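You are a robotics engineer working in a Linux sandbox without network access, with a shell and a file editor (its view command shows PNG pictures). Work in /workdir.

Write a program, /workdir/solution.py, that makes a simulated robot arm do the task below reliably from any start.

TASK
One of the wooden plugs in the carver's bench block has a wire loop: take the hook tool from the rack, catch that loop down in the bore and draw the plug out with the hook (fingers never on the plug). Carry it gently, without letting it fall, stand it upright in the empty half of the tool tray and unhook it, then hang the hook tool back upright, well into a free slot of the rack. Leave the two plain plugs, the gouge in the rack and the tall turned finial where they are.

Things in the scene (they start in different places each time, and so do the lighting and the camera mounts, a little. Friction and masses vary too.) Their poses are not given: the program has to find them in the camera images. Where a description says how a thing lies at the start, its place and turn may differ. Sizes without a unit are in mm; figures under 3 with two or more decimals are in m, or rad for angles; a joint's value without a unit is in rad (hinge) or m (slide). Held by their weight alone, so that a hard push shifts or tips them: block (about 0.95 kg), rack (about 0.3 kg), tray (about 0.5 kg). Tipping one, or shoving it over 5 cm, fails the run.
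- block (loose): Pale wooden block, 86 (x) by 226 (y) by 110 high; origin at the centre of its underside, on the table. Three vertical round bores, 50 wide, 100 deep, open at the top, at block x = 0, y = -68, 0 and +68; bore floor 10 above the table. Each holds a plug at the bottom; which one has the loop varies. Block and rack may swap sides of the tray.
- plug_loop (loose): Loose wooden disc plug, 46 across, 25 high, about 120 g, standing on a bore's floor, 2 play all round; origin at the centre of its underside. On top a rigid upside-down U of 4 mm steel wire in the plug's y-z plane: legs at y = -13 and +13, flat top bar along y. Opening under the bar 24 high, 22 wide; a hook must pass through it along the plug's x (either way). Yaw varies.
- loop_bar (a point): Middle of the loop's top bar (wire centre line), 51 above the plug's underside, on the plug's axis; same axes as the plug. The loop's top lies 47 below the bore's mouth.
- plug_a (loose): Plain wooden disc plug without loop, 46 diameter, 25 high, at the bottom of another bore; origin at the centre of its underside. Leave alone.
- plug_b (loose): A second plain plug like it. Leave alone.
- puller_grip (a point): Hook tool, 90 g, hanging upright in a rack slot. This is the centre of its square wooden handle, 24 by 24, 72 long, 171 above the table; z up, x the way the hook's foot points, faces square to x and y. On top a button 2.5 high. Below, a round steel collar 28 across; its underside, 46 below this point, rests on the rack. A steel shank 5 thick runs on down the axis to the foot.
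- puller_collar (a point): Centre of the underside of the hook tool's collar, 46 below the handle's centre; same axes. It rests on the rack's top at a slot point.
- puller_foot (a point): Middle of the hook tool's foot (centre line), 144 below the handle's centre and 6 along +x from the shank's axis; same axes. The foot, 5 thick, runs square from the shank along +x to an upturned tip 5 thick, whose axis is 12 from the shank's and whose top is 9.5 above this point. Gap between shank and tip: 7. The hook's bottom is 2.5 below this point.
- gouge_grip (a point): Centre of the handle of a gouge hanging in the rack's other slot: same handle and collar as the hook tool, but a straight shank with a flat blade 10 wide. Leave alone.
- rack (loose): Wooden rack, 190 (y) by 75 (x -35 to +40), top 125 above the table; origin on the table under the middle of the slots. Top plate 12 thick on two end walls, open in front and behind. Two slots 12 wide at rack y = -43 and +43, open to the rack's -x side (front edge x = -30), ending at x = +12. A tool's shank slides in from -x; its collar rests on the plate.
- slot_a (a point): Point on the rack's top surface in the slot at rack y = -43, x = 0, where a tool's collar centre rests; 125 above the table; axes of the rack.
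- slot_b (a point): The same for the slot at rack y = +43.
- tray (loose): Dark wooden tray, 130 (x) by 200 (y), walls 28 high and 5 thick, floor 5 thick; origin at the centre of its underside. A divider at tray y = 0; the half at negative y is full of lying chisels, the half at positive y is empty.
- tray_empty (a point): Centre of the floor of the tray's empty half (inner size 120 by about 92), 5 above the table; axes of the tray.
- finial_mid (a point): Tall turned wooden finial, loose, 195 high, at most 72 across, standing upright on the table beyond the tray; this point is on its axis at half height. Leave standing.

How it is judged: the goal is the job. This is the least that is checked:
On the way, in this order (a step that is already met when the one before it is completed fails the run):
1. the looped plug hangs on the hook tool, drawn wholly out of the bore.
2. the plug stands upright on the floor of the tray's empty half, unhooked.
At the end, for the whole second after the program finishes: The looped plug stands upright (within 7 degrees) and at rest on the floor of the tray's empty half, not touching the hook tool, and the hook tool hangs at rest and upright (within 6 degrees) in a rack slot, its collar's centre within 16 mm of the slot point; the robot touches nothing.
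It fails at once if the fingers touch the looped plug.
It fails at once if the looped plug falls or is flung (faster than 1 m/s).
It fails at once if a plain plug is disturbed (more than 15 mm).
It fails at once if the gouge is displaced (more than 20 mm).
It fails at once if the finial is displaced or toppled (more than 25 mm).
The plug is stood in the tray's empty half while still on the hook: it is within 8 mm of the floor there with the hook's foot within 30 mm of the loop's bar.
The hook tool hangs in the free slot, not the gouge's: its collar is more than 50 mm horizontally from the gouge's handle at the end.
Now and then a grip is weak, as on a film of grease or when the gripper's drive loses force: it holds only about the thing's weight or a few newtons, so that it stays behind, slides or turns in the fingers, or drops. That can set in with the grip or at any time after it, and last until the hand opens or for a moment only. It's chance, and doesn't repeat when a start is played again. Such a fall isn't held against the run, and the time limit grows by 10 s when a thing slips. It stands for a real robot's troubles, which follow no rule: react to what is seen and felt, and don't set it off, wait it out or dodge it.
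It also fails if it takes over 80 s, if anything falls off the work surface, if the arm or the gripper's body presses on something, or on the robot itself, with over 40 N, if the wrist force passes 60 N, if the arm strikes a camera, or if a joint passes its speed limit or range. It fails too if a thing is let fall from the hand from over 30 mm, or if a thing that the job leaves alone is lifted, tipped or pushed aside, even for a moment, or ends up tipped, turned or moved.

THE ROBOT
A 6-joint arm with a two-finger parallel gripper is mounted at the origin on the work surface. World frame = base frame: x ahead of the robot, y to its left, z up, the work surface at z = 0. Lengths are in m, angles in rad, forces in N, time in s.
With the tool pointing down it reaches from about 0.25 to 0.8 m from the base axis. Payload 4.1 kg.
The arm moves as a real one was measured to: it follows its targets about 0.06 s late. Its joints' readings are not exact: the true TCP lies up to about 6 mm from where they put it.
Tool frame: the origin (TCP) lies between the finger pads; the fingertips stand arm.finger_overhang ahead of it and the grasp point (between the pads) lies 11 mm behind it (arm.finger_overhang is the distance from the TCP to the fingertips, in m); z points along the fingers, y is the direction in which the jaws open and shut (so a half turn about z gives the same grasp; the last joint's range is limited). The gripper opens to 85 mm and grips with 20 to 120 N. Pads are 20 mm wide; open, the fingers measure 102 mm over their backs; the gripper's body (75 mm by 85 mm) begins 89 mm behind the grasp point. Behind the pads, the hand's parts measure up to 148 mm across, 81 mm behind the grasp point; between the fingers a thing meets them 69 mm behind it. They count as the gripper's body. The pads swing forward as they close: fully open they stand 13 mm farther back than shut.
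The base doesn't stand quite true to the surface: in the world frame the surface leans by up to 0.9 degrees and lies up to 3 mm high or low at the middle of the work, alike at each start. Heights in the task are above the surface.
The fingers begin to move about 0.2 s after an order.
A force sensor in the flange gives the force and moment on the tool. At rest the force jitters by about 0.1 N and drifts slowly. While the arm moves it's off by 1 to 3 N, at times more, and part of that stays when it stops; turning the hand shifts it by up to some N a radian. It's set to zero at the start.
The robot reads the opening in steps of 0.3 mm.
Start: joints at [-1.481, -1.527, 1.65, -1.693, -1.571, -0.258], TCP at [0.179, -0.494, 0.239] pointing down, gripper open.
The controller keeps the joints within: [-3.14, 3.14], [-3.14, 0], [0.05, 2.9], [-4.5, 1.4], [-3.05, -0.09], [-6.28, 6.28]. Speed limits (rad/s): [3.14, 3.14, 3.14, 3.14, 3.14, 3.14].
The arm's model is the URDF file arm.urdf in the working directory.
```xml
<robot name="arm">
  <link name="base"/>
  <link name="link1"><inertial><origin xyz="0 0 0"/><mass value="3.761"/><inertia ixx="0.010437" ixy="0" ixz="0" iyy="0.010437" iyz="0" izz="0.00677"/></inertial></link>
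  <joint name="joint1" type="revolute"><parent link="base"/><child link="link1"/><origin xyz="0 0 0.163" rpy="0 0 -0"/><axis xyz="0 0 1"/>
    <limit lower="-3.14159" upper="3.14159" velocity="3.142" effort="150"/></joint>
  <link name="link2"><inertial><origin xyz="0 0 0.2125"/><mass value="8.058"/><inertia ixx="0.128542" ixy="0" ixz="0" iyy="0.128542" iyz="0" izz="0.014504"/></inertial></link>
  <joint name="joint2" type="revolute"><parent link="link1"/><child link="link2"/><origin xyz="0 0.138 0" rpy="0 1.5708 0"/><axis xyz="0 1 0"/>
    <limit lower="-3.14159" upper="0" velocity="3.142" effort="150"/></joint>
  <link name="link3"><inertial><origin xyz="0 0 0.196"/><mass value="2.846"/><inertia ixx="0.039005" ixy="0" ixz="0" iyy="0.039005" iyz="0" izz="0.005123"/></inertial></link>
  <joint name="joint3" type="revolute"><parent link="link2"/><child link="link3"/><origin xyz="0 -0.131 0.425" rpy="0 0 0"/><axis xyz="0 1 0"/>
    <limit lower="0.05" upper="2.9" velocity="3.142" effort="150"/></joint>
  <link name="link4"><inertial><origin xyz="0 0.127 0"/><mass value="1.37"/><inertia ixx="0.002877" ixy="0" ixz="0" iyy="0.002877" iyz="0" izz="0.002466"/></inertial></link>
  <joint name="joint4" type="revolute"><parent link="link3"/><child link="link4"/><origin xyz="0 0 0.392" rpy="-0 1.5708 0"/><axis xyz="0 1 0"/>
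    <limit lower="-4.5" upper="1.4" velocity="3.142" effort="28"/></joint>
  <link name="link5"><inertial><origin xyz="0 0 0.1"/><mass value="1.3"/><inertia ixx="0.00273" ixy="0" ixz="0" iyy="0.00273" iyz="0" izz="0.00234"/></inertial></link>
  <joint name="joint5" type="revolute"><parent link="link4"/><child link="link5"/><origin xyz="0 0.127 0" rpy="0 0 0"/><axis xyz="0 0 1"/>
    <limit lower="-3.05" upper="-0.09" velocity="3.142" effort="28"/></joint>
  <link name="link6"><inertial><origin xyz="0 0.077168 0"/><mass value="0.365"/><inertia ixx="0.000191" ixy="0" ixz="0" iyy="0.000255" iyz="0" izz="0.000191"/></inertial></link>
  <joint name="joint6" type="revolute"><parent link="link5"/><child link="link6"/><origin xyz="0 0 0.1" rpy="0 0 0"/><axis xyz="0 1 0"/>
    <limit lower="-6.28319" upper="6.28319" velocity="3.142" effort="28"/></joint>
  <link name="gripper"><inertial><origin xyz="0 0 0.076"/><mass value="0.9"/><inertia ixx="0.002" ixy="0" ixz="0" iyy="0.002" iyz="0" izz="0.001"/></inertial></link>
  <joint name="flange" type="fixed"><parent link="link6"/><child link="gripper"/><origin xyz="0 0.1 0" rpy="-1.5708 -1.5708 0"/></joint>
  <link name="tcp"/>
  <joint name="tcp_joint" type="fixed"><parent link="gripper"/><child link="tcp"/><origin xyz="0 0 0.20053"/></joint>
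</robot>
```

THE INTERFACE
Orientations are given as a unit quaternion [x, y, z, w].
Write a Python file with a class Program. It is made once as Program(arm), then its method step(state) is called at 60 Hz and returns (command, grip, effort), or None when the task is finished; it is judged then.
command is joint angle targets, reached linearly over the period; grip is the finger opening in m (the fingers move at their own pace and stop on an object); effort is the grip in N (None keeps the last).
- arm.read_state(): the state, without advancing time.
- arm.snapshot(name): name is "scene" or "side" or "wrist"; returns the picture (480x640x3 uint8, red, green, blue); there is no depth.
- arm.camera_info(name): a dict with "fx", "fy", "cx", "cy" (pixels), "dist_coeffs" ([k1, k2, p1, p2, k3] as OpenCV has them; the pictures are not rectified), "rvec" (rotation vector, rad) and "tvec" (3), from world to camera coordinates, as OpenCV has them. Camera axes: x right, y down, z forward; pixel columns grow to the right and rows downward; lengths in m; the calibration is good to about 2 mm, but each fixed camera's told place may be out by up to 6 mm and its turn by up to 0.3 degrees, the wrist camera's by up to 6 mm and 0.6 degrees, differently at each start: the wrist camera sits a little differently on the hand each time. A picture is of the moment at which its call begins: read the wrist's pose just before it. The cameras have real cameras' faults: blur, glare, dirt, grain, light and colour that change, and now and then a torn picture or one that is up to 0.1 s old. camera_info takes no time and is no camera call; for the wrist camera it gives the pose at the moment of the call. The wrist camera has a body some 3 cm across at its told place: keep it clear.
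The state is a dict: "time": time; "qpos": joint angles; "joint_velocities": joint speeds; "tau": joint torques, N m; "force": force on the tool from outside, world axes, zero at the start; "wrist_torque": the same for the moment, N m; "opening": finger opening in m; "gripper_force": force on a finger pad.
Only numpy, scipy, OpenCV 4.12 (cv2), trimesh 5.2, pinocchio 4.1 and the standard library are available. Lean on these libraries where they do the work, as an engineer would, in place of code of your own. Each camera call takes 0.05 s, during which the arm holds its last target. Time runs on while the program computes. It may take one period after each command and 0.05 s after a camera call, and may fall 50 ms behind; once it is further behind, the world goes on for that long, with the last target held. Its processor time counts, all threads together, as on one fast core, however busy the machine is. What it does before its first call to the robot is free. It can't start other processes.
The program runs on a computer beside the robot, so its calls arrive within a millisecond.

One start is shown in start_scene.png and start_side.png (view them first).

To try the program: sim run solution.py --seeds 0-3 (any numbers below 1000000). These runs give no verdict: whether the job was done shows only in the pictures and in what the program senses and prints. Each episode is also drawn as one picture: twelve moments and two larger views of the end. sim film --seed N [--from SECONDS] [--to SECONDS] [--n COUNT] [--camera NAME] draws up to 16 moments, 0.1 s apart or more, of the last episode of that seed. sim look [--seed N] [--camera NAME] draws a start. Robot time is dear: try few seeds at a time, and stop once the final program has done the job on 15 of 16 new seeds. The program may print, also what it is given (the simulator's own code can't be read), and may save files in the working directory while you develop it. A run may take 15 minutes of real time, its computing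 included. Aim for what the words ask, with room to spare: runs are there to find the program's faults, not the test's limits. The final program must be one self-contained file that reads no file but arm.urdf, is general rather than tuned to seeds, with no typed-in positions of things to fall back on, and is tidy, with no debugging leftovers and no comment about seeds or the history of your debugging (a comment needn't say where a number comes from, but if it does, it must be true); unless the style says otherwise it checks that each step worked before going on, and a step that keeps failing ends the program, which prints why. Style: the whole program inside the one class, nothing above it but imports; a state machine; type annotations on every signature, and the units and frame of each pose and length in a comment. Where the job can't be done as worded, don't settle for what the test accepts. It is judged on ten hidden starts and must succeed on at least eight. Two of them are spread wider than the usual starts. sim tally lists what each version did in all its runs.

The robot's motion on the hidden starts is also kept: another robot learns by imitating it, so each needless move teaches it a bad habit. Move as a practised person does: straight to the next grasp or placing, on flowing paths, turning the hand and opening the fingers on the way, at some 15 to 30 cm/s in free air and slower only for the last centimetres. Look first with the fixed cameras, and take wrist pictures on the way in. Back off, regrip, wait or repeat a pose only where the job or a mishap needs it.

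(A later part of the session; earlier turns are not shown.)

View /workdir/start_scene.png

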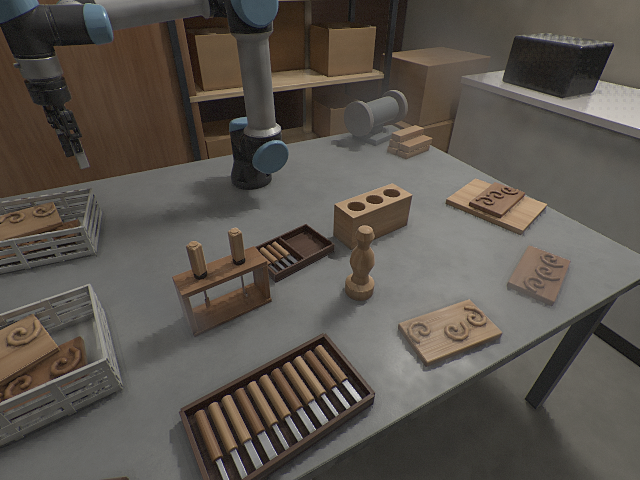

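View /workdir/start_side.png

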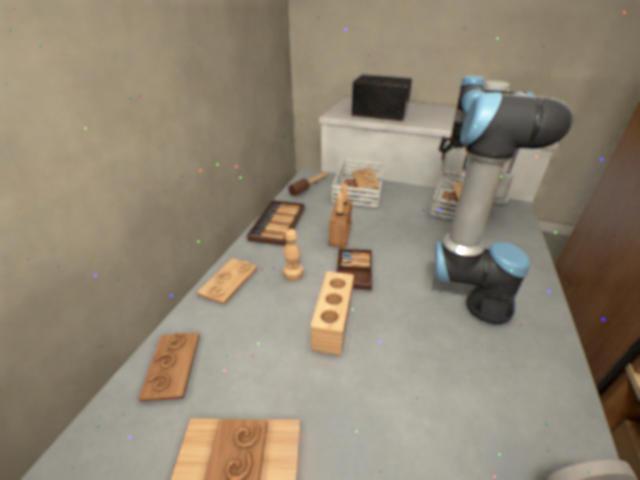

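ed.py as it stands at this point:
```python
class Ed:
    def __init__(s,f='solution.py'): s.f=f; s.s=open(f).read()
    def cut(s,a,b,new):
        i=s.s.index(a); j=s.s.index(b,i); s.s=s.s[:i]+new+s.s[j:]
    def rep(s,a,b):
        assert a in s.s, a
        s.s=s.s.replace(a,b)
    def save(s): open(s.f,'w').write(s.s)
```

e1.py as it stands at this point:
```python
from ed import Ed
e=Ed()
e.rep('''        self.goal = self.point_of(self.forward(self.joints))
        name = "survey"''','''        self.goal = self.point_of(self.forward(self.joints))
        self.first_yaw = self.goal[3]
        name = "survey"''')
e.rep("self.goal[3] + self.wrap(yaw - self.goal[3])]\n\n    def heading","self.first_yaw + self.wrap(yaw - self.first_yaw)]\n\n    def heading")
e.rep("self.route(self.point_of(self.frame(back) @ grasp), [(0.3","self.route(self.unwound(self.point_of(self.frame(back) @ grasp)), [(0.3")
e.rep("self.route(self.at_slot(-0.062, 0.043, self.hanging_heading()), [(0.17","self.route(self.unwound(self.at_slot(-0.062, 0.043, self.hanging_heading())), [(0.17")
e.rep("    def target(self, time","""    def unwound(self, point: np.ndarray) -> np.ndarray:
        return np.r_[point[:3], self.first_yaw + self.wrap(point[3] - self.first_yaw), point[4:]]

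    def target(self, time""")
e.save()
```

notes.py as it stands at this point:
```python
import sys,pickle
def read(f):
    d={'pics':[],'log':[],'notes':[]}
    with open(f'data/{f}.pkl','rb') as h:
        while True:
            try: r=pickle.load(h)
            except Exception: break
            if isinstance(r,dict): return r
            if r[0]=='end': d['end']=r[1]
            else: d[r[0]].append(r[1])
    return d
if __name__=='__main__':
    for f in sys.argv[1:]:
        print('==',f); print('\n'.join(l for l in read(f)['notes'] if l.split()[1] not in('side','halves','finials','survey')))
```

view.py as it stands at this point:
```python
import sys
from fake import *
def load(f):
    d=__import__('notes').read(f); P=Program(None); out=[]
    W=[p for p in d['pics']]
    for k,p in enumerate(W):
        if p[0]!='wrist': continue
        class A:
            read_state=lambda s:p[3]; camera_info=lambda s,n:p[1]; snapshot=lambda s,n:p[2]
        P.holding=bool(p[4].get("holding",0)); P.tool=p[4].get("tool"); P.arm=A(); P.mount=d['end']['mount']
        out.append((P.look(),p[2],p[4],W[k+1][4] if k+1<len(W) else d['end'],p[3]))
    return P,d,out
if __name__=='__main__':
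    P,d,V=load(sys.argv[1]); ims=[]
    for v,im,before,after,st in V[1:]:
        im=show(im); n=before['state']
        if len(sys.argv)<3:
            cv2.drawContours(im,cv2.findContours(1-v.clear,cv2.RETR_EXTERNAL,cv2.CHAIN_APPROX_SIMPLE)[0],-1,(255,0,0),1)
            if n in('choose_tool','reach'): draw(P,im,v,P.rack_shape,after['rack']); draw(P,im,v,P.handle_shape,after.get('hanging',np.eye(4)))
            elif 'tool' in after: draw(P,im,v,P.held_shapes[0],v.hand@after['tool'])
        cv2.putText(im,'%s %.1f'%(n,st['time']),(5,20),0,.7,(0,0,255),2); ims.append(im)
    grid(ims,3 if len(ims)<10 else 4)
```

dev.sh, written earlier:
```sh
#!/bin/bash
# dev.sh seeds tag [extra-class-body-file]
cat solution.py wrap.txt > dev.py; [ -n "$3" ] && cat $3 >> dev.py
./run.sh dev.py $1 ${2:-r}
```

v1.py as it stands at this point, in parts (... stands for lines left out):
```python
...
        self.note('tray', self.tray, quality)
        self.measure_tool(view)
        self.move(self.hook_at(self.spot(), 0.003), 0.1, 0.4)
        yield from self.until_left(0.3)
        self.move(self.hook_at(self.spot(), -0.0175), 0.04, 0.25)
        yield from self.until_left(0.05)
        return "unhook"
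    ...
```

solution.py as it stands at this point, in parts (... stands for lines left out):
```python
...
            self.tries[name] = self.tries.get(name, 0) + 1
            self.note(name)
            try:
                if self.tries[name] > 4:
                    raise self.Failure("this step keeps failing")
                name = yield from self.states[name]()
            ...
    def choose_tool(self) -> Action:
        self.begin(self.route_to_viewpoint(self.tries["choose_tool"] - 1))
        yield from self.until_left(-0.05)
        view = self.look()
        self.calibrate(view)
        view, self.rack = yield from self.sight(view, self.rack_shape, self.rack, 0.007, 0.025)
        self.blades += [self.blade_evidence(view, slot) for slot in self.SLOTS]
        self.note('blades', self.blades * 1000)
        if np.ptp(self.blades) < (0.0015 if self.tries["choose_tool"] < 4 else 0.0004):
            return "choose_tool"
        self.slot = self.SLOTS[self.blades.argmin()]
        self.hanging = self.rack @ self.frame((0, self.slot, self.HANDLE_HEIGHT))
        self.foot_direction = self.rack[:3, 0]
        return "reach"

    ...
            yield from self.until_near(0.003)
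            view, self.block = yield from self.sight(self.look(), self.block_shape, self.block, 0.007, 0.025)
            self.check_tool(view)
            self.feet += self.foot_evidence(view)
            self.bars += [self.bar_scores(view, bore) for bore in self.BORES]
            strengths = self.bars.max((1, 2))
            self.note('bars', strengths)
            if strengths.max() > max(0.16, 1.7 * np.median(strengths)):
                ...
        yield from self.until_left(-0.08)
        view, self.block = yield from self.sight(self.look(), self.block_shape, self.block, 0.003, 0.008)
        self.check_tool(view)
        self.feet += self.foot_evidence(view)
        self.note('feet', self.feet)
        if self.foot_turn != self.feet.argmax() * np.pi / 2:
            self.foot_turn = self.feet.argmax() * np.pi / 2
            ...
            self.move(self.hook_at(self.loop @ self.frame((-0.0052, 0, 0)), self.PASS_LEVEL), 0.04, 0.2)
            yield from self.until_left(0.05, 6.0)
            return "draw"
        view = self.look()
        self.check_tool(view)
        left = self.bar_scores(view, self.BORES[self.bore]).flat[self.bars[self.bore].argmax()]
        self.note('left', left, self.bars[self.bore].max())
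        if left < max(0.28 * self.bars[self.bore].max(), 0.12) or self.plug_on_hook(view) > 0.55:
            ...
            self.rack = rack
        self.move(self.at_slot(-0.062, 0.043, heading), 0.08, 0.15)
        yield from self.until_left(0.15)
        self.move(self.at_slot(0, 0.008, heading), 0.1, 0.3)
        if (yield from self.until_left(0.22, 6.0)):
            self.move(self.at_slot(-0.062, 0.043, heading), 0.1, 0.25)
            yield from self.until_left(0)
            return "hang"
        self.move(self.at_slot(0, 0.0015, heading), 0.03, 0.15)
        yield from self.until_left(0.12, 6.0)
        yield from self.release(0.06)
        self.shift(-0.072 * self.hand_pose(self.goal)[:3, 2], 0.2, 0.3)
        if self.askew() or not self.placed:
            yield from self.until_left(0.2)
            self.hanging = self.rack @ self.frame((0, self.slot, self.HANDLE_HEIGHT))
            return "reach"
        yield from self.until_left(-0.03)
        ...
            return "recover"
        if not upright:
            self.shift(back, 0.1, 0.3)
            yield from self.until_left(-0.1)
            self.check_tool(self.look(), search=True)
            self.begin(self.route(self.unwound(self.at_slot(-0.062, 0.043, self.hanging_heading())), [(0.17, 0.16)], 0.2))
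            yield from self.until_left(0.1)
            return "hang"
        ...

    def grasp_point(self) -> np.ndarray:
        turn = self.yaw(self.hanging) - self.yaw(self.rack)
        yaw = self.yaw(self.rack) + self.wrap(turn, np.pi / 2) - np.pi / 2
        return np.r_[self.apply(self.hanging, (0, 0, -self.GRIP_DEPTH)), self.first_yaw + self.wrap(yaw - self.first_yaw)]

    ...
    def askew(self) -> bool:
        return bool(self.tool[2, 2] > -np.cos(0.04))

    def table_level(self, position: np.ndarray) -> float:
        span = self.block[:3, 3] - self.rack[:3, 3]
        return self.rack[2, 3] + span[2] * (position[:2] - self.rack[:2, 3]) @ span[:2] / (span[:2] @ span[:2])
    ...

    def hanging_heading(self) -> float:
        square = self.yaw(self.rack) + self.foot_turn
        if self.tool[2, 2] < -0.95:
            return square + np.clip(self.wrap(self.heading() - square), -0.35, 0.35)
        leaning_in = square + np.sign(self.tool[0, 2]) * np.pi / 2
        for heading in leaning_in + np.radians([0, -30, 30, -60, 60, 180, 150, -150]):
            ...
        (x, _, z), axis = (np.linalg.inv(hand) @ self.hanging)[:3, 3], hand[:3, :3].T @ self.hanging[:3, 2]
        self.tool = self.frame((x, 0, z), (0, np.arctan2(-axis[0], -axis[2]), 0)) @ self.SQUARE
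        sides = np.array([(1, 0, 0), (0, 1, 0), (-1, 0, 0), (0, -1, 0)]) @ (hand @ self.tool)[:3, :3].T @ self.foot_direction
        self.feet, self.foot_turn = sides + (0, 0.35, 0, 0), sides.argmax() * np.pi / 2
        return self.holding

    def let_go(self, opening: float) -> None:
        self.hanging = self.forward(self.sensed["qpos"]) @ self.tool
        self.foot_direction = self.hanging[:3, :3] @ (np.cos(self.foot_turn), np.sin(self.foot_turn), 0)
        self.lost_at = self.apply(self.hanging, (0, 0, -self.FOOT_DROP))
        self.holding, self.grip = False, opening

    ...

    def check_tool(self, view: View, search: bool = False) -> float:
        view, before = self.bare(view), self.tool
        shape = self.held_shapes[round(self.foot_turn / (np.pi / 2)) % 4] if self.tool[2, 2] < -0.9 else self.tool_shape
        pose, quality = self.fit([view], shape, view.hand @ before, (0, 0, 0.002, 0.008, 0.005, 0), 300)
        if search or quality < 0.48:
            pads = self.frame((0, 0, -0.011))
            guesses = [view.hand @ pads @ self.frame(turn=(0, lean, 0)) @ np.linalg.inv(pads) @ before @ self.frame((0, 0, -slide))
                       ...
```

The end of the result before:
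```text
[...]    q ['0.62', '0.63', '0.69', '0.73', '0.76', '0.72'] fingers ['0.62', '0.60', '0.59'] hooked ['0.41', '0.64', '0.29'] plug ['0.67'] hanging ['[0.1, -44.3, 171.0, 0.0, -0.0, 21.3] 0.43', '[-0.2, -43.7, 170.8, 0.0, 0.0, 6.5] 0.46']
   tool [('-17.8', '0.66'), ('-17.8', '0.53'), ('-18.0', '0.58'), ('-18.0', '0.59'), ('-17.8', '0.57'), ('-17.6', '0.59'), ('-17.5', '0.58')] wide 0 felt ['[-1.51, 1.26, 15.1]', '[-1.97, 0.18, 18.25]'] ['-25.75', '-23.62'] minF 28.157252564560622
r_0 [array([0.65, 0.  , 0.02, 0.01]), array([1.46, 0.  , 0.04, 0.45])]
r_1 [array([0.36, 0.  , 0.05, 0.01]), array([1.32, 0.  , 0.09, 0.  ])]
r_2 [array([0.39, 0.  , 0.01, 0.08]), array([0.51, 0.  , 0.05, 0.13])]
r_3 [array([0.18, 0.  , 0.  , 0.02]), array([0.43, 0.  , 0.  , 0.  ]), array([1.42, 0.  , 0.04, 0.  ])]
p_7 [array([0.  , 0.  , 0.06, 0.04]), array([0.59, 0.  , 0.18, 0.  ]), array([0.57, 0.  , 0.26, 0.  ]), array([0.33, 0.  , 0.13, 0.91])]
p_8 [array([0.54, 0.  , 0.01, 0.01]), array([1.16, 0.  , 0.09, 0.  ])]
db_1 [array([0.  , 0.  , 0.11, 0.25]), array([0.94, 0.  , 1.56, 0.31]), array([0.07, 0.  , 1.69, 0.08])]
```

```bash
cd /workdir && cat > e1.py <<'E'
from ed import Ed
e=Ed()
# slanted grips
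e.rep('''            yield from self.until_left(-0.1)
            self.check_tool(self.look(), search=True)
''','''            yield from self.until_left(0.3)
''')
e.rep('''        shape = self.held_shapes[round(self.foot_turn / (np.pi / 2)) % 4] if self.tool[2, 2] < -0.9 else self.tool_shape
''','''        shape = self.held_shapes[self.quarter()]
''')
e.rep('''        view = self.look()
        self.check_tool(view)
        rack, quality''','''        view = self.look()
        if not self.slanted():
            self.check_tool(view)
        rack, quality''')
e.rep("        self.move(self.at_slot(0, 0.008, heading), 0.1, 0.3)","        self.move(self.at_slot(0, 0.014 if self.slanted() else 0.008, heading), 0.1, 0.3)")
e.rep('''        self.move(self.at_slot(0, 0.0015, heading), 0.03, 0.15)
        yield from self.until_left(0.12, 6.0)''','''        self.move(self.at_slot(0, -0.012 if self.slanted() else 0.0015, heading), 0.015 if self.slanted() else 0.03, 0.15)
        yield from self.until_left(0.12, 5.0)''')
e.rep("        if self.tool[2, 2] < -0.95:\n","        if not self.slanted():\n")
e.rep("    def table_level(","""    def slanted(self) -> bool:
        return bool(self.tool[2, 2] > -np.cos(0.5))

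    def quarter(self) -> int:
        return round(self.foot_turn / (np.pi / 2))

    def table_level(""")
# foot direction
e.rep("yaw = self.yaw(self.rack) + self.wrap(turn, np.pi / 2) - np.pi / 2","yaw = self.yaw(self.rack) + self.wrap(turn - 0.09, np.pi / 2) + 0.09 - np.pi / 2")
e.rep("self.feet, self.foot_turn = sides + (0, 0.35, 0, 0), sides.argmax() * np.pi / 2","self.feet, self.foot_turn = 4 * sides, sides.argmax() * np.pi / 2")
e.rep('''            self.feet += self.foot_evidence(view)
            self.bars''','''            self.feet += self.foot_evidence(view)
            self.foot_turn = self.feet.argmax() * np.pi / 2
            self.bars''')
e.rep('''        self.feet += self.foot_evidence(view)
        self.note('feet', self.feet)
        if self.foot_turn != self.feet.argmax() * np.pi / 2:''','''        for quarter in {self.quarter(), (self.quarter() + 2) % 4} - {1}:
            self.feet[quarter] += np.clip(4 * (self.foot_evidence(view)[quarter] - 0.28), -1, 1)
        self.note('feet', self.feet, self.foot_evidence(view))
        if self.quarter() != self.feet.argmax():''')
e.rep("self.tries[name] > 4","self.tries[name] > 5")
e.rep("if search or quality < 0.48:","if search or quality < 0.43:")
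e.rep('''            self.hanging = self.rack @ self.frame((0, self.slot, self.HANDLE_HEIGHT))
            return "reach"''','''            self.hanging = self.rack @ self.frame((0, self.slot, self.HANDLE_HEIGHT))
            return "reach"''')
e.rep("        self.foot_direction = self.hanging[:3, :3] @ (np.cos(self.foot_turn), np.sin(self.foot_turn), 0)\n",
"        sureness = min(np.diff(np.sort(self.feet))[-1], 1)\n        self.foot_direction = sureness * self.hanging[:3, :3] @ (np.cos(self.foot_turn), np.sin(self.foot_turn), 0)\n")
e.save()
E
python3 e1.py
cat > inj.sh <<'E'
#!/bin/bash
# inj.sh seeds tag "[(state,nth,delay,duration,opening),...]" [extra body]
cat > x_$2.txt <<F
    t0=None
    def tamper(s,st,r):
        if s.t0 is None: s.t0={}
        s.t0.setdefault((s.cur,s.tries[s.cur]),st['time'])
        for name,nth,delay,dur,op in $3:
            if (name,nth) in s.t0 and 0<=st['time']-s.t0[name,nth]-delay<dur and r[1]<0.01: return r[0],op,r[2]
        return r
$4
F
./dev.sh $1 $2 x_$2.txt
E
./inj.sh 2 de "[('unrack',1,-0.0,0.4,0.025),('find_loop',1,0.8,0.04,0.026),('draw',1,0.0,0.6,0.025)]"; python3 notes.py de_2 | cut -c1-200 | tail -n +10; python3 view.py de_2
```

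```text
seed 2: stopped at 23.39 s: the arm or the gripper's body pressed on something with over 40 N (gripper body/arm wrist3 on puller_c1) (23.39 s, 1.57 s of it while the program computed)
  peaks (forces smoothed over 0.04 s; joint_speed as a share of its limit): {'wrist_N': 56.54, 'joint_speed': 0.67}
  printed:
seed 2 drawn, picture: /workdir/pics/film_36_2.png
1 run
5.61 yaw -9.01 -9.00 4.65
5.61 hanging [0.6, 43.4, 171.0, 0.0, 0.0, -9.2] 0.38
5.61 grasp
6.74 grip 23.40 28.74
6.74 unrack
6.74 grip [-1.0, 0.0, -18.0, 179.7, 0.0, -90.0] 0.36
7.19 slide 16.43 (0.07 0.29 0.39)
7.56 grasp
8.24 grip 23.40 28.91
8.24 unrack
8.24 grip [-0.1, 0.0, -18.0, 179.7, 0.0, -90.0] 0.29
8.69 slide 0.98 (0.37 0.37 0.37)
9.24 find_loop
12.39 sight [612.4, -281.3, -1.7, 0.0, -0.0, -17.4] 0.65
12.39 wide [1.0, 0.0, 1.9, 179.9, -0.3, -90.0] 0.60
12.39 tool [1.0, 0.0, 1.9, 179.9, -0.3, -90.0] [1.11, 0.75, 145.88] 0.60
12.39 bars [0.04, 0.01, 0.14]
13.17 sight [611.9, -281.0, -2.6, -0.0, -0.0, -17.8] 0.66
13.17 tool [1.0, 0.0, 2.1, 179.9, -0.4, -90.0] [1.2, 0.99, 146.09] 0.64
13.17 bars [-0.01, -0.08, 0.31]
13.17 catch
14.67 sight [611.8, -279.7, -3.2, -0.1, -0.2, -17.7] 0.67
14.67 wide [0.1, 0.0, 3.2, 179.4, -0.5, -90.0] 0.45
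14.67 tool [1.0, 0.0, 1.6, 179.6, -0.5, -90.0] [2.06, 1.28, 145.56] 0.43
14.67 feet [5.37, -0.0, -4.86, 0.05] [0.52, 0.0, 0.06, 0.1]
14.67 loop [0.2, 67.7, 61.0, 0.0, 0.0, -64.2] 0.70
16.45 draw
17.25 tool [1.0, -0.0, 0.2, 178.9, -0.1, -90.0] [3.64, 0.35, 144.16] 0.47
17.33 recover
19.93 peaks 2.34
19.93 peaks 9.83
19.93 guesses (0.35 0.37 0.33 0.33 0.37 0.38 0.30 0.29 0.32 0.36 0.34 0.54 0.39 0.47 0.54 0.25 0.26 0.25 0.15 0.21 0.14 0.19 0.22 0.18 0.25 0.17 0.18 0.25 0.15 0.18 0.17 0.18 0.15 0.18 0.14 0.26 0.24 
19.93 found [680.7, -199.0, 166.0, -24.0, -0.3, -77.7] [0.4, 0.09, 0.91] 0.55
19.93 pick_up
21.84 felt [0.66, -1.22, 12.3]
21.84 closer [-0.1, -0.8, -0.1, 0.9, 0.5, -1.7] 0.50
21.91 felt [1.43, 1.47, -20.83]
22.61 grip 0.00 0.00
```

View /workdir/pics/z.png

```bash
cd /workdir && python3 - <<'E'
from view import *
P,d,V=load('de_2')
for st,q,g,cur in d['log'][::4]:
    if 16.3<st['time']<17.5 or st['time']>19.9: print('%.2f'%st['time'],cur,vec(P.forward(st['qpos'])),np.round(st['force'],1),'%.1f'%(st['opening']*1e3),g,np.round(st['qpos'],2))
E
sim film --seed 2 --from 20 --to 23.4 --n 8 --camera side
```

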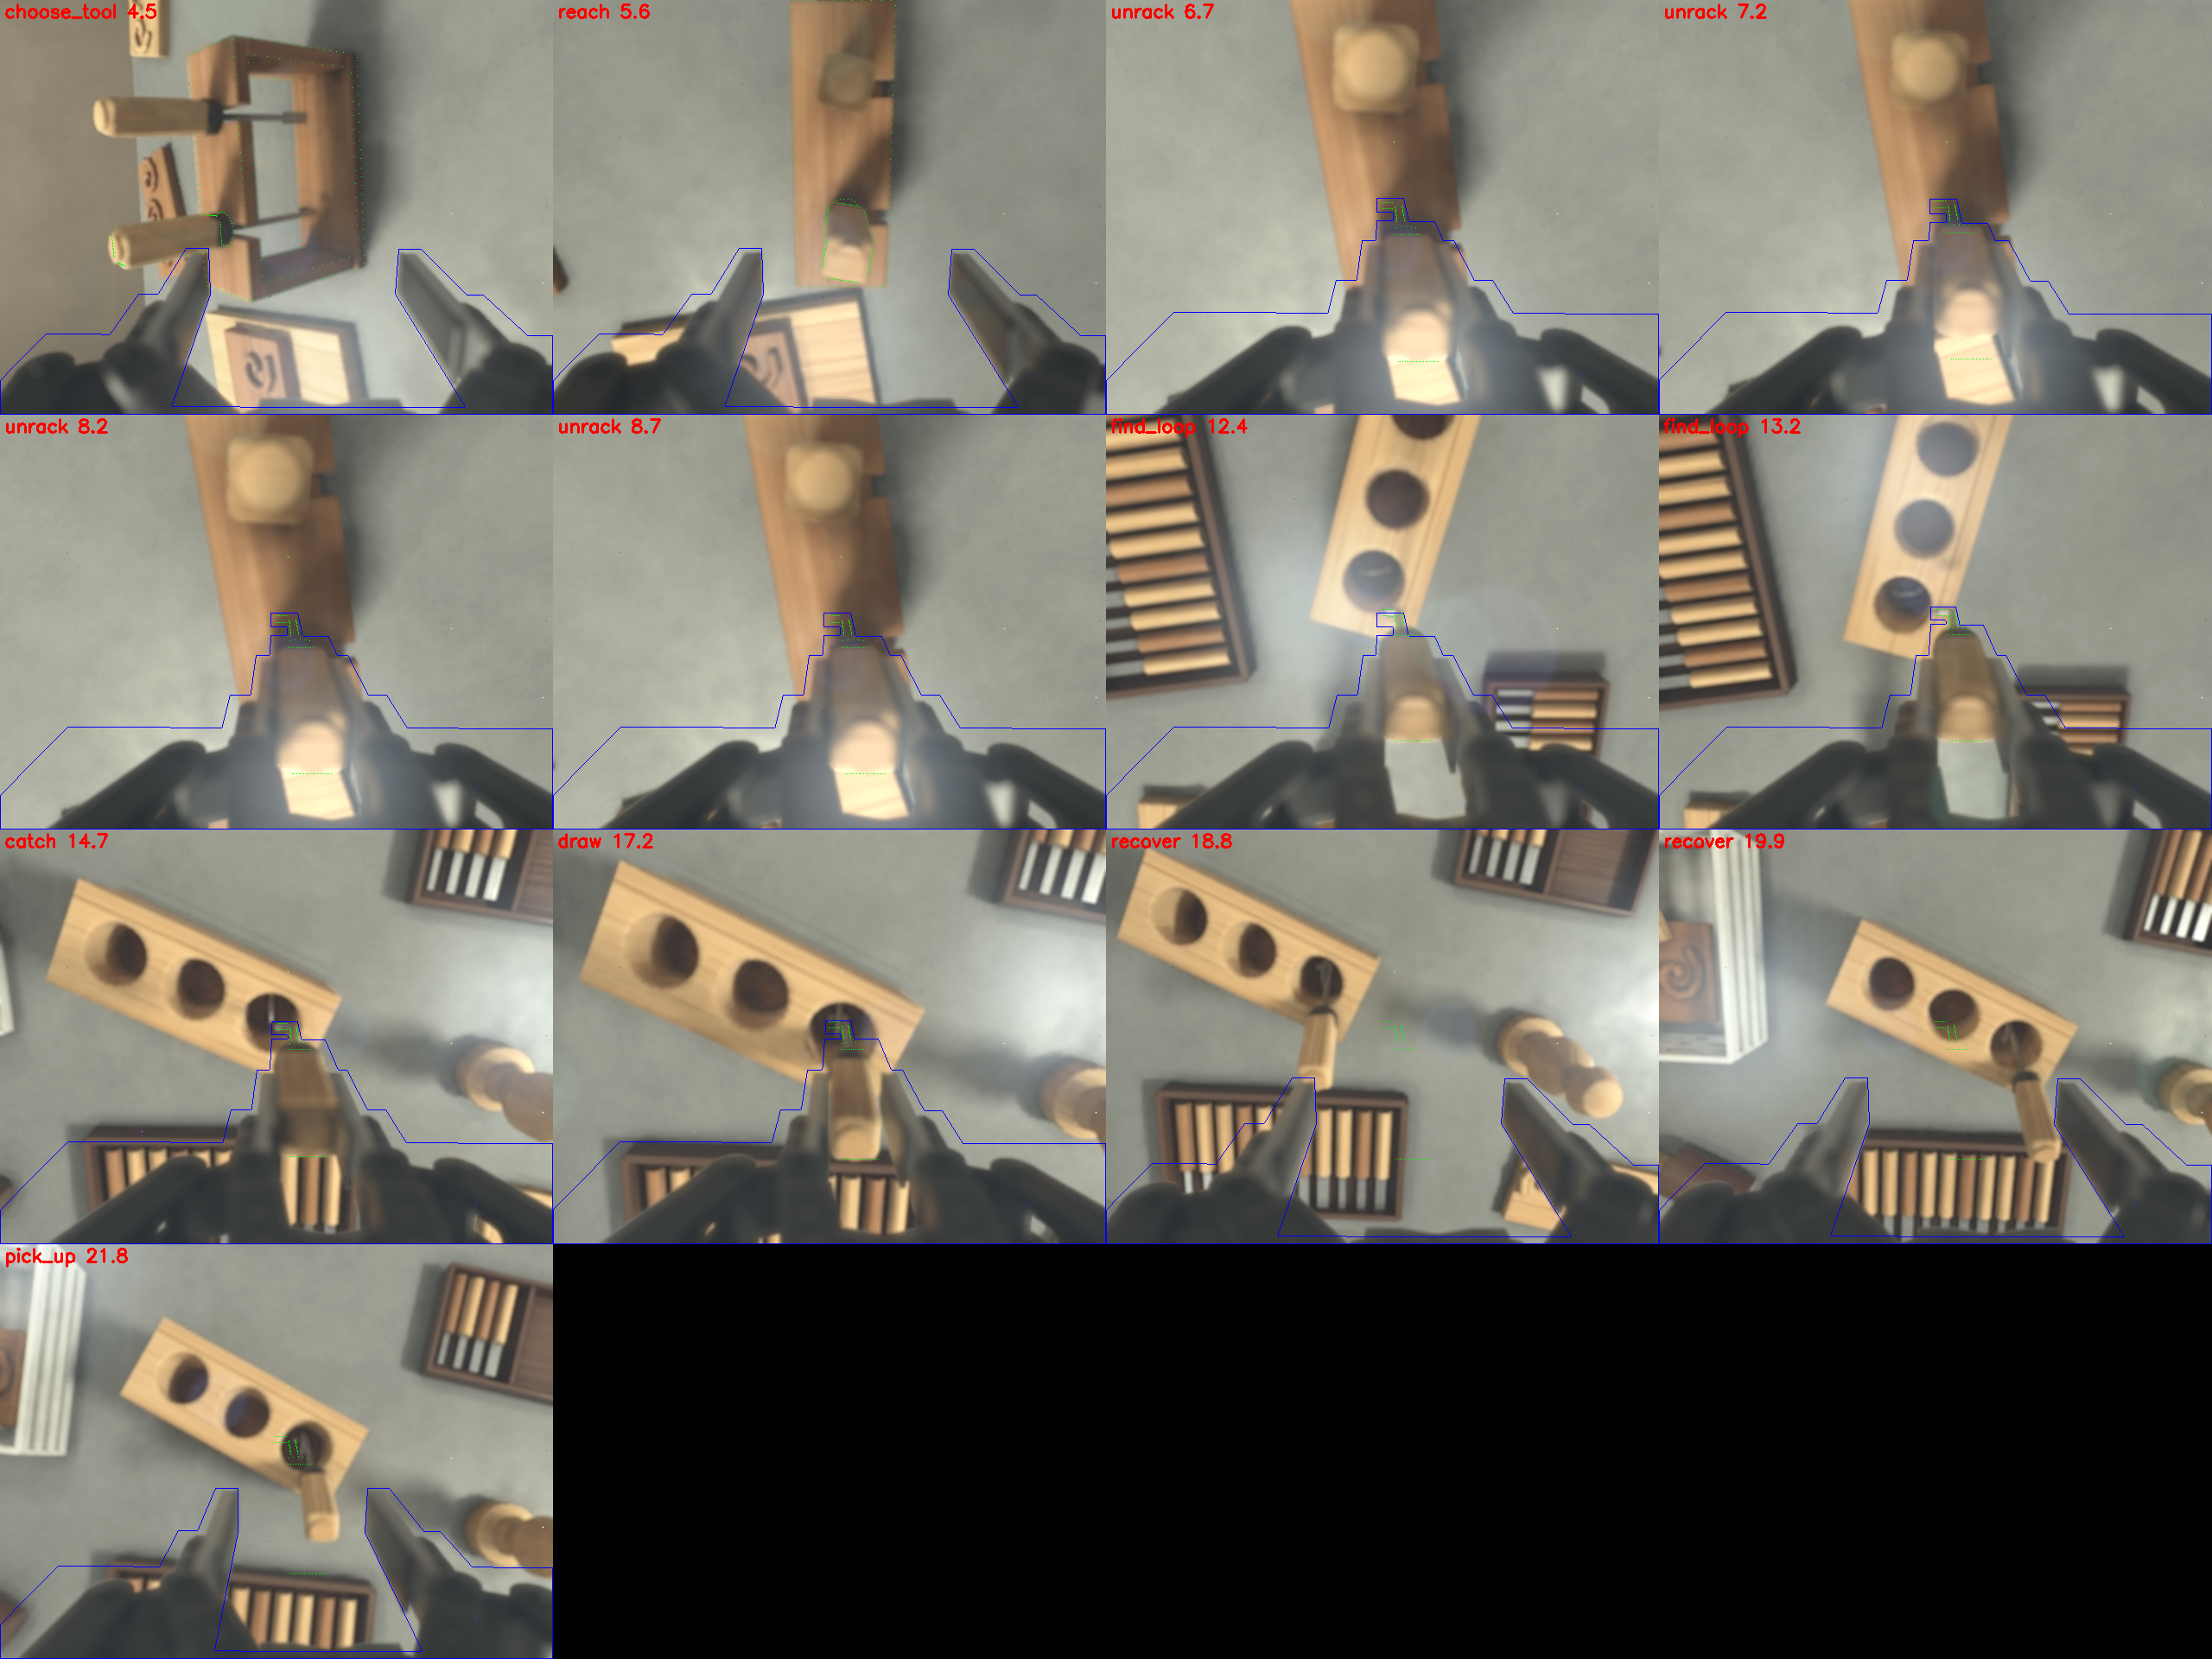

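```text
16.35 catch [ 633.3 -207.   185.6  180.    -0.  -171.9] [-2.4 -0.5 -0.6] 22.9 0.0 [-0.52 -1.17  1.34 -1.74 -1.57  2.48]
16.42 catch [ 633.6 -209.3  185.6  180.    -0.  -171.9] [-2.6 -0.8 -0.9] 22.9 0.0 [-0.52 -1.17  1.34 -1.74 -1.57  2.48]
16.48 draw [ 633.8 -210.7  185.6  180.    -0.  -171.9] [-2.7 -0.9 -0.7] 22.9 0.025 [-0.52 -1.16  1.34 -1.74 -1.57  2.48]
16.55 draw [ 633.8 -210.9  185.7  180.    -0.  -171.9] [-2.3 -0.7 -1.1] 22.9 0.025 [-0.52 -1.16  1.34 -1.74 -1.57  2.48]
16.62 draw [ 633.8 -210.9  186.8  180.    -0.  -171.9] [-3.5 -0.2 -1.9] 22.9 0.025 [-0.52 -1.16  1.33 -1.74 -1.57  2.48]
16.68 draw [ 633.8 -210.8  189.5  180.    -0.  -171.9] [-3.4 -1.  -1.2] 24.7 0.025 [-0.52 -1.17  1.33 -1.73 -1.57  2.48]
16.75 draw [ 633.9 -210.9  192.9  180.    -0.  -171.9] [-3.5 -1.5 -0.3] 25.0 0.025 [-0.52 -1.17  1.32 -1.72 -1.57  2.48]
16.82 draw [ 633.9 -210.9  196.3  180.    -0.  -171.9] [-3.6 -1.4 -0.3] 25.0 0.025 [-0.52 -1.17  1.31 -1.72 -1.57  2.48]
16.88 draw [ 633.9 -210.9  199.7  180.    -0.  -171.9] [-3.3 -1.4  0. ] 25.0 0.025 [-0.52 -1.17  1.31 -1.71 -1.57  2.48]
16.95 draw [ 633.9 -210.8  203.   180.     0.  -171.9] [-2.7 -1.3 -0.4] 25.0 0.025 [-0.52 -1.17  1.3  -1.7  -1.57  2.48]
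17.02 draw [ 633.9 -210.8  206.3  180.     0.  -171.9] [-2.3 -0.7 -0.9] 25.0 0.025 [-0.52 -1.17  1.29 -1.69 -1.57  2.48]
17.08 draw [ 633.8 -210.8  209.7  180.     0.  -171.9] [-3.   0.  -0.3] 25.0 0.0 [-0.52 -1.17  1.29 -1.68 -1.57  2.48]
17.15 draw [ 633.8 -210.8  213.   180.     0.  -171.9] [-3.7 -0.6 -0.8] 25.0 0.0 [-0.52 -1.17  1.28 -1.68 -1.57  2.48]
17.22 draw [ 633.9 -210.8  215.9 -180.     0.  -171.9] [-3.1 -0.5 -0.2] 25.0 0.0 [-0.52 -1.17  1.27 -1.67 -1.57  2.48]
17.33 recover [ 633.9 -210.8  217.8 -180.     0.  -171.9] [-3.2 -0.6 -0.6] 14.0 0.085 [-0.52 -1.17  1.27 -1.67 -1.57  2.48]
17.40 recover [ 633.9 -210.8  217.8 -180.     0.  -171.9] [-3.2 -0.8 -0.8] 4.0 0.085 [-0.52 -1.17  1.27 -1.66 -1.57  2.48]
17.47 recover [ 633.8 -210.8  218.8  180.    -0.  -171.9] [-3.  -1.1 -2.3] 0.0 0.085 [-0.52 -1.17  1.27 -1.66 -1.57  2.48]
19.92 recover [ 610.4 -284.7  320.   180.    -0.  -171.9] [-2.7 -0.3 -0.2] 85.0 0.085 [-0.64 -1.15  0.97 -1.39 -1.57  2.36]
21.11 pick_up [ 610.4 -284.5  320.   180.    -0.  -171.9] [-2.7 -0.2 -0.5] 85.0 0.06 [-0.64 -1.15  0.97 -1.39 -1.57  2.36]
21.18 pick_up [ 610.6 -284.3  320.  -180.    -0.  -171.9] [-3.3 -0.6 -0.2] 85.0 0.06 [-0.64 -1.15  0.97 -1.39 -1.57  2.36]
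21.24 pick_up [ 611.8 -283.2  320.  -180.    -0.  -171.9] [-4.  -0.6 -0.5] 85.0 0.06 [-0.63 -1.15  0.97 -1.39 -1.57  2.37]
21.31 pick_up [ 614.5 -280.5  320.  -180.    -0.2 -171.8] [-3.9 -0.8 -0.6] 79.1 0.06 [-0.63 -1.14  0.96 -1.38 -1.57  2.37]
21.38 pick_up [ 619.3 -275.7  320.2 -179.9   -0.8 -171.6] [-4.2 -1.3 -0.2] 69.1 0.06 [-0.61 -1.12  0.93 -1.37 -1.58  2.38]
21.44 pick_up [ 626.1 -269.   320.3 -179.8   -2.  -171.3] [-4.5 -2.5 -0. ] 60.5 0.06 [-0.59 -1.1   0.89 -1.34 -1.6   2.4 ]
21.51 pick_up [ 634.6 -260.6  320.4 -179.7   -3.9 -170.9] [-3.2 -1.3  0.2] 60.0 0.06 [-0.56 -1.06  0.82 -1.29 -1.62  2.42]
21.57 pick_up [ 644.  -251.3  320.6 -179.6   -6.2 -170.5] [-4.6 -2.  -0.1] 60.0 0.06 [-0.53 -1.    0.73 -1.22 -1.65  2.44]
21.64 pick_up [ 653.6 -242.   320.5 -179.5   -9.  -170. ] [-3.5 -0.5  0.1] 60.0 0.06 [-0.5  -0.93  0.61 -1.13 -1.67  2.47]
21.71 pick_up [ 662.1 -233.7  319.7 -179.5  -11.5 -169.7] [-2.7 -0.9  0.8] 60.0 0.06 [-0.48 -0.86  0.47 -1.04 -1.7   2.49]
21.77 pick_up [ 668.7 -227.2  318.1 -179.5  -13.5 -169.4] [-2.  -1.1  0.4] 60.0 0.06 [-0.46 -0.78  0.34 -0.95 -1.72  2.51]
21.84 pick_up [ 672.6 -222.5  314.5 -179.7  -15.2 -169.1] [-2.2 -2.  12.1] 60.0 0.046 [-0.44 -0.71  0.21 -0.86 -1.73  2.53]
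21.96 pick_up [ 668.8 -216.7  283.1  177.5  -19.5 -168.1] [-1.1 -4.4 -5.9] 60.0 0.0 [-0.43 -0.63  0.14 -0.78 -1.74  2.53]
22.02 pick_up [ 667.6 -215.7  286.3  177.5  -19.5 -168.1] [-3.8 -1.3  9.3] 60.0 0.0 [-0.43 -0.62  0.12 -0.76 -1.74  2.53]
22.09 pick_up [ 664.3 -213.9  278.4  176.5  -20.8 -167.8] [-1.3 -1.5 -2.8] 60.0 0.0 [-0.43 -0.61  0.11 -0.75 -1.74  2.53]
22.16 pick_up [ 663.8 -213.8  275.9  176.3  -21.1 -167.7] [-2.9 -1.   0.2] 51.6 0.0 [-0.43 -0.6   0.11 -0.74 -1.74  2.53]
22.23 pick_up [ 663.7 -213.7  276.6  176.3  -21.1 -167.7] [-2.1 -0.6  0.9] 41.7 0.0 [-0.43 -0.6   0.11 -0.74 -1.74  2.53]
22.29 pick_up [ 663.7 -213.7  276.9  176.3  -21.1 -167.7] [-2.3 -0.3  0.9] 31.5 0.0 [-0.43 -0.6   0.11 -0.74 -1.74  2.53]
22.36 pick_up [ 663.7 -213.7  277.   176.3  -21.1 -167.7] [-2.4 -0.8  0.7] 21.5 0.0 [-0.43 -0.6   0.11 -0.74 -1.74  2.53]
22.43 pick_up [ 663.7 -213.7  277.   176.3  -21.1 -167.7] [-2.5 -0.8  0.5] 11.6 0.0 [-0.43 -0.6   0.11 -0.74 -1.74  2.53]
22.49 pick_up [ 663.7 -213.7  277.   176.3  -21.1 -167.7] [-2.4 -0.9  1. ] 1.6 0.0 [-0.43 -0.6   0.11 -0.74 -1.74  2.53]
22.56 pick_up [ 663.7 -213.7  277.   176.3  -21.1 -167.7] [-2.4 -0.8  0.7] 0.0 0.0 [-0.43 -0.6   0.11 -0.74 -1.74  2.53]
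22.62 pick_up [ 663.7 -213.7  277.   176.3  -21.1 -167.7] [-2.3 -0.9  0.6] 0.0 0.05 [-0.43 -0.6   0.11 -0.74 -1.74  2.53]
22.69 pick_up [ 663.7 -213.7  277.   176.3  -21.1 -167.7] [-2.2 -1.1  0.4] 0.0 0.05 [-0.43 -0.6   0.11 -0.74 -1.74  2.53]
22.76 pick_up [ 663.7 -213.7  277.   176.3  -21.1 -167.7] [-2.4 -0.9  0.8] 0.0 0.05 [-0.43 -0.6   0.11 -0.74 -1.74  2.53]
22.82 pick_up [ 663.7 -213.7  277.   176.3  -21.1 -167.7] [-2.  -0.8  0.5] 1.3 0.05 [-0.43 -0.6   0.11 -0.74 -1.74  2.53]
22.89 pick_up [ 663.7 -213.7  277.   176.3  -21.1 -167.7] [-2.4 -1.2  0.8] 11.0 0.05 [-0.43 -0.6   0.11 -0.74 -1.74  2.53]
22.96 pick_up [ 663.7 -213.7  277.   176.3  -21.1 -167.7] [-2.7 -0.8  0.6] 21.0 0.05 [-0.43 -0.6   0.11 -0.74 -1.74  2.53]
23.02 pick_up [ 663.7 -213.7  277.   176.3  -21.1 -167.7] [-2.3 -0.7  0.8] 30.9 0.05 [-0.43 -0.6   0.11 -0.74 -1.74  2.53]
23.09 pick_up [ 663.2 -213.5  276.2  176.2  -21.2 -167.7] [-2.5 -0.8  3.5] 40.9 0.05 [-0.43 -0.6   0.11 -0.74 -1.74  2.53]
23.16 pick_up [ 658.1 -210.7  265.8  174.7  -23.  -167.1] [-1.9 -1.4  9.5] 49.5 0.05 [-0.43 -0.59  0.11 -0.72 -1.74  2.53]
23.23 pick_up [ 640.1 -201.5  234.3  169.6  -28.8 -164.8] [ 0.6 -2.5  9.8] 50.0 0.05 [-0.43 -0.53  0.11 -0.64 -1.74  2.54]
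23.29 pick_up [ 609.5 -186.6  189.2  159.7  -37.9 -159.4] [-1.8 -2.4 -0.3] 50.0 0.05 [-0.43 -0.45  0.11 -0.51 -1.74  2.54]
23.36 pick_up [ 577.  -171.3  152.   146.3  -46.3 -150.4] [-3.3 -3.2  7.7] 50.0 0.05 [-0.43 -0.36  0.11 -0.38 -1.74  2.54]
picture: /workdir/pics/part_2_2.png
```

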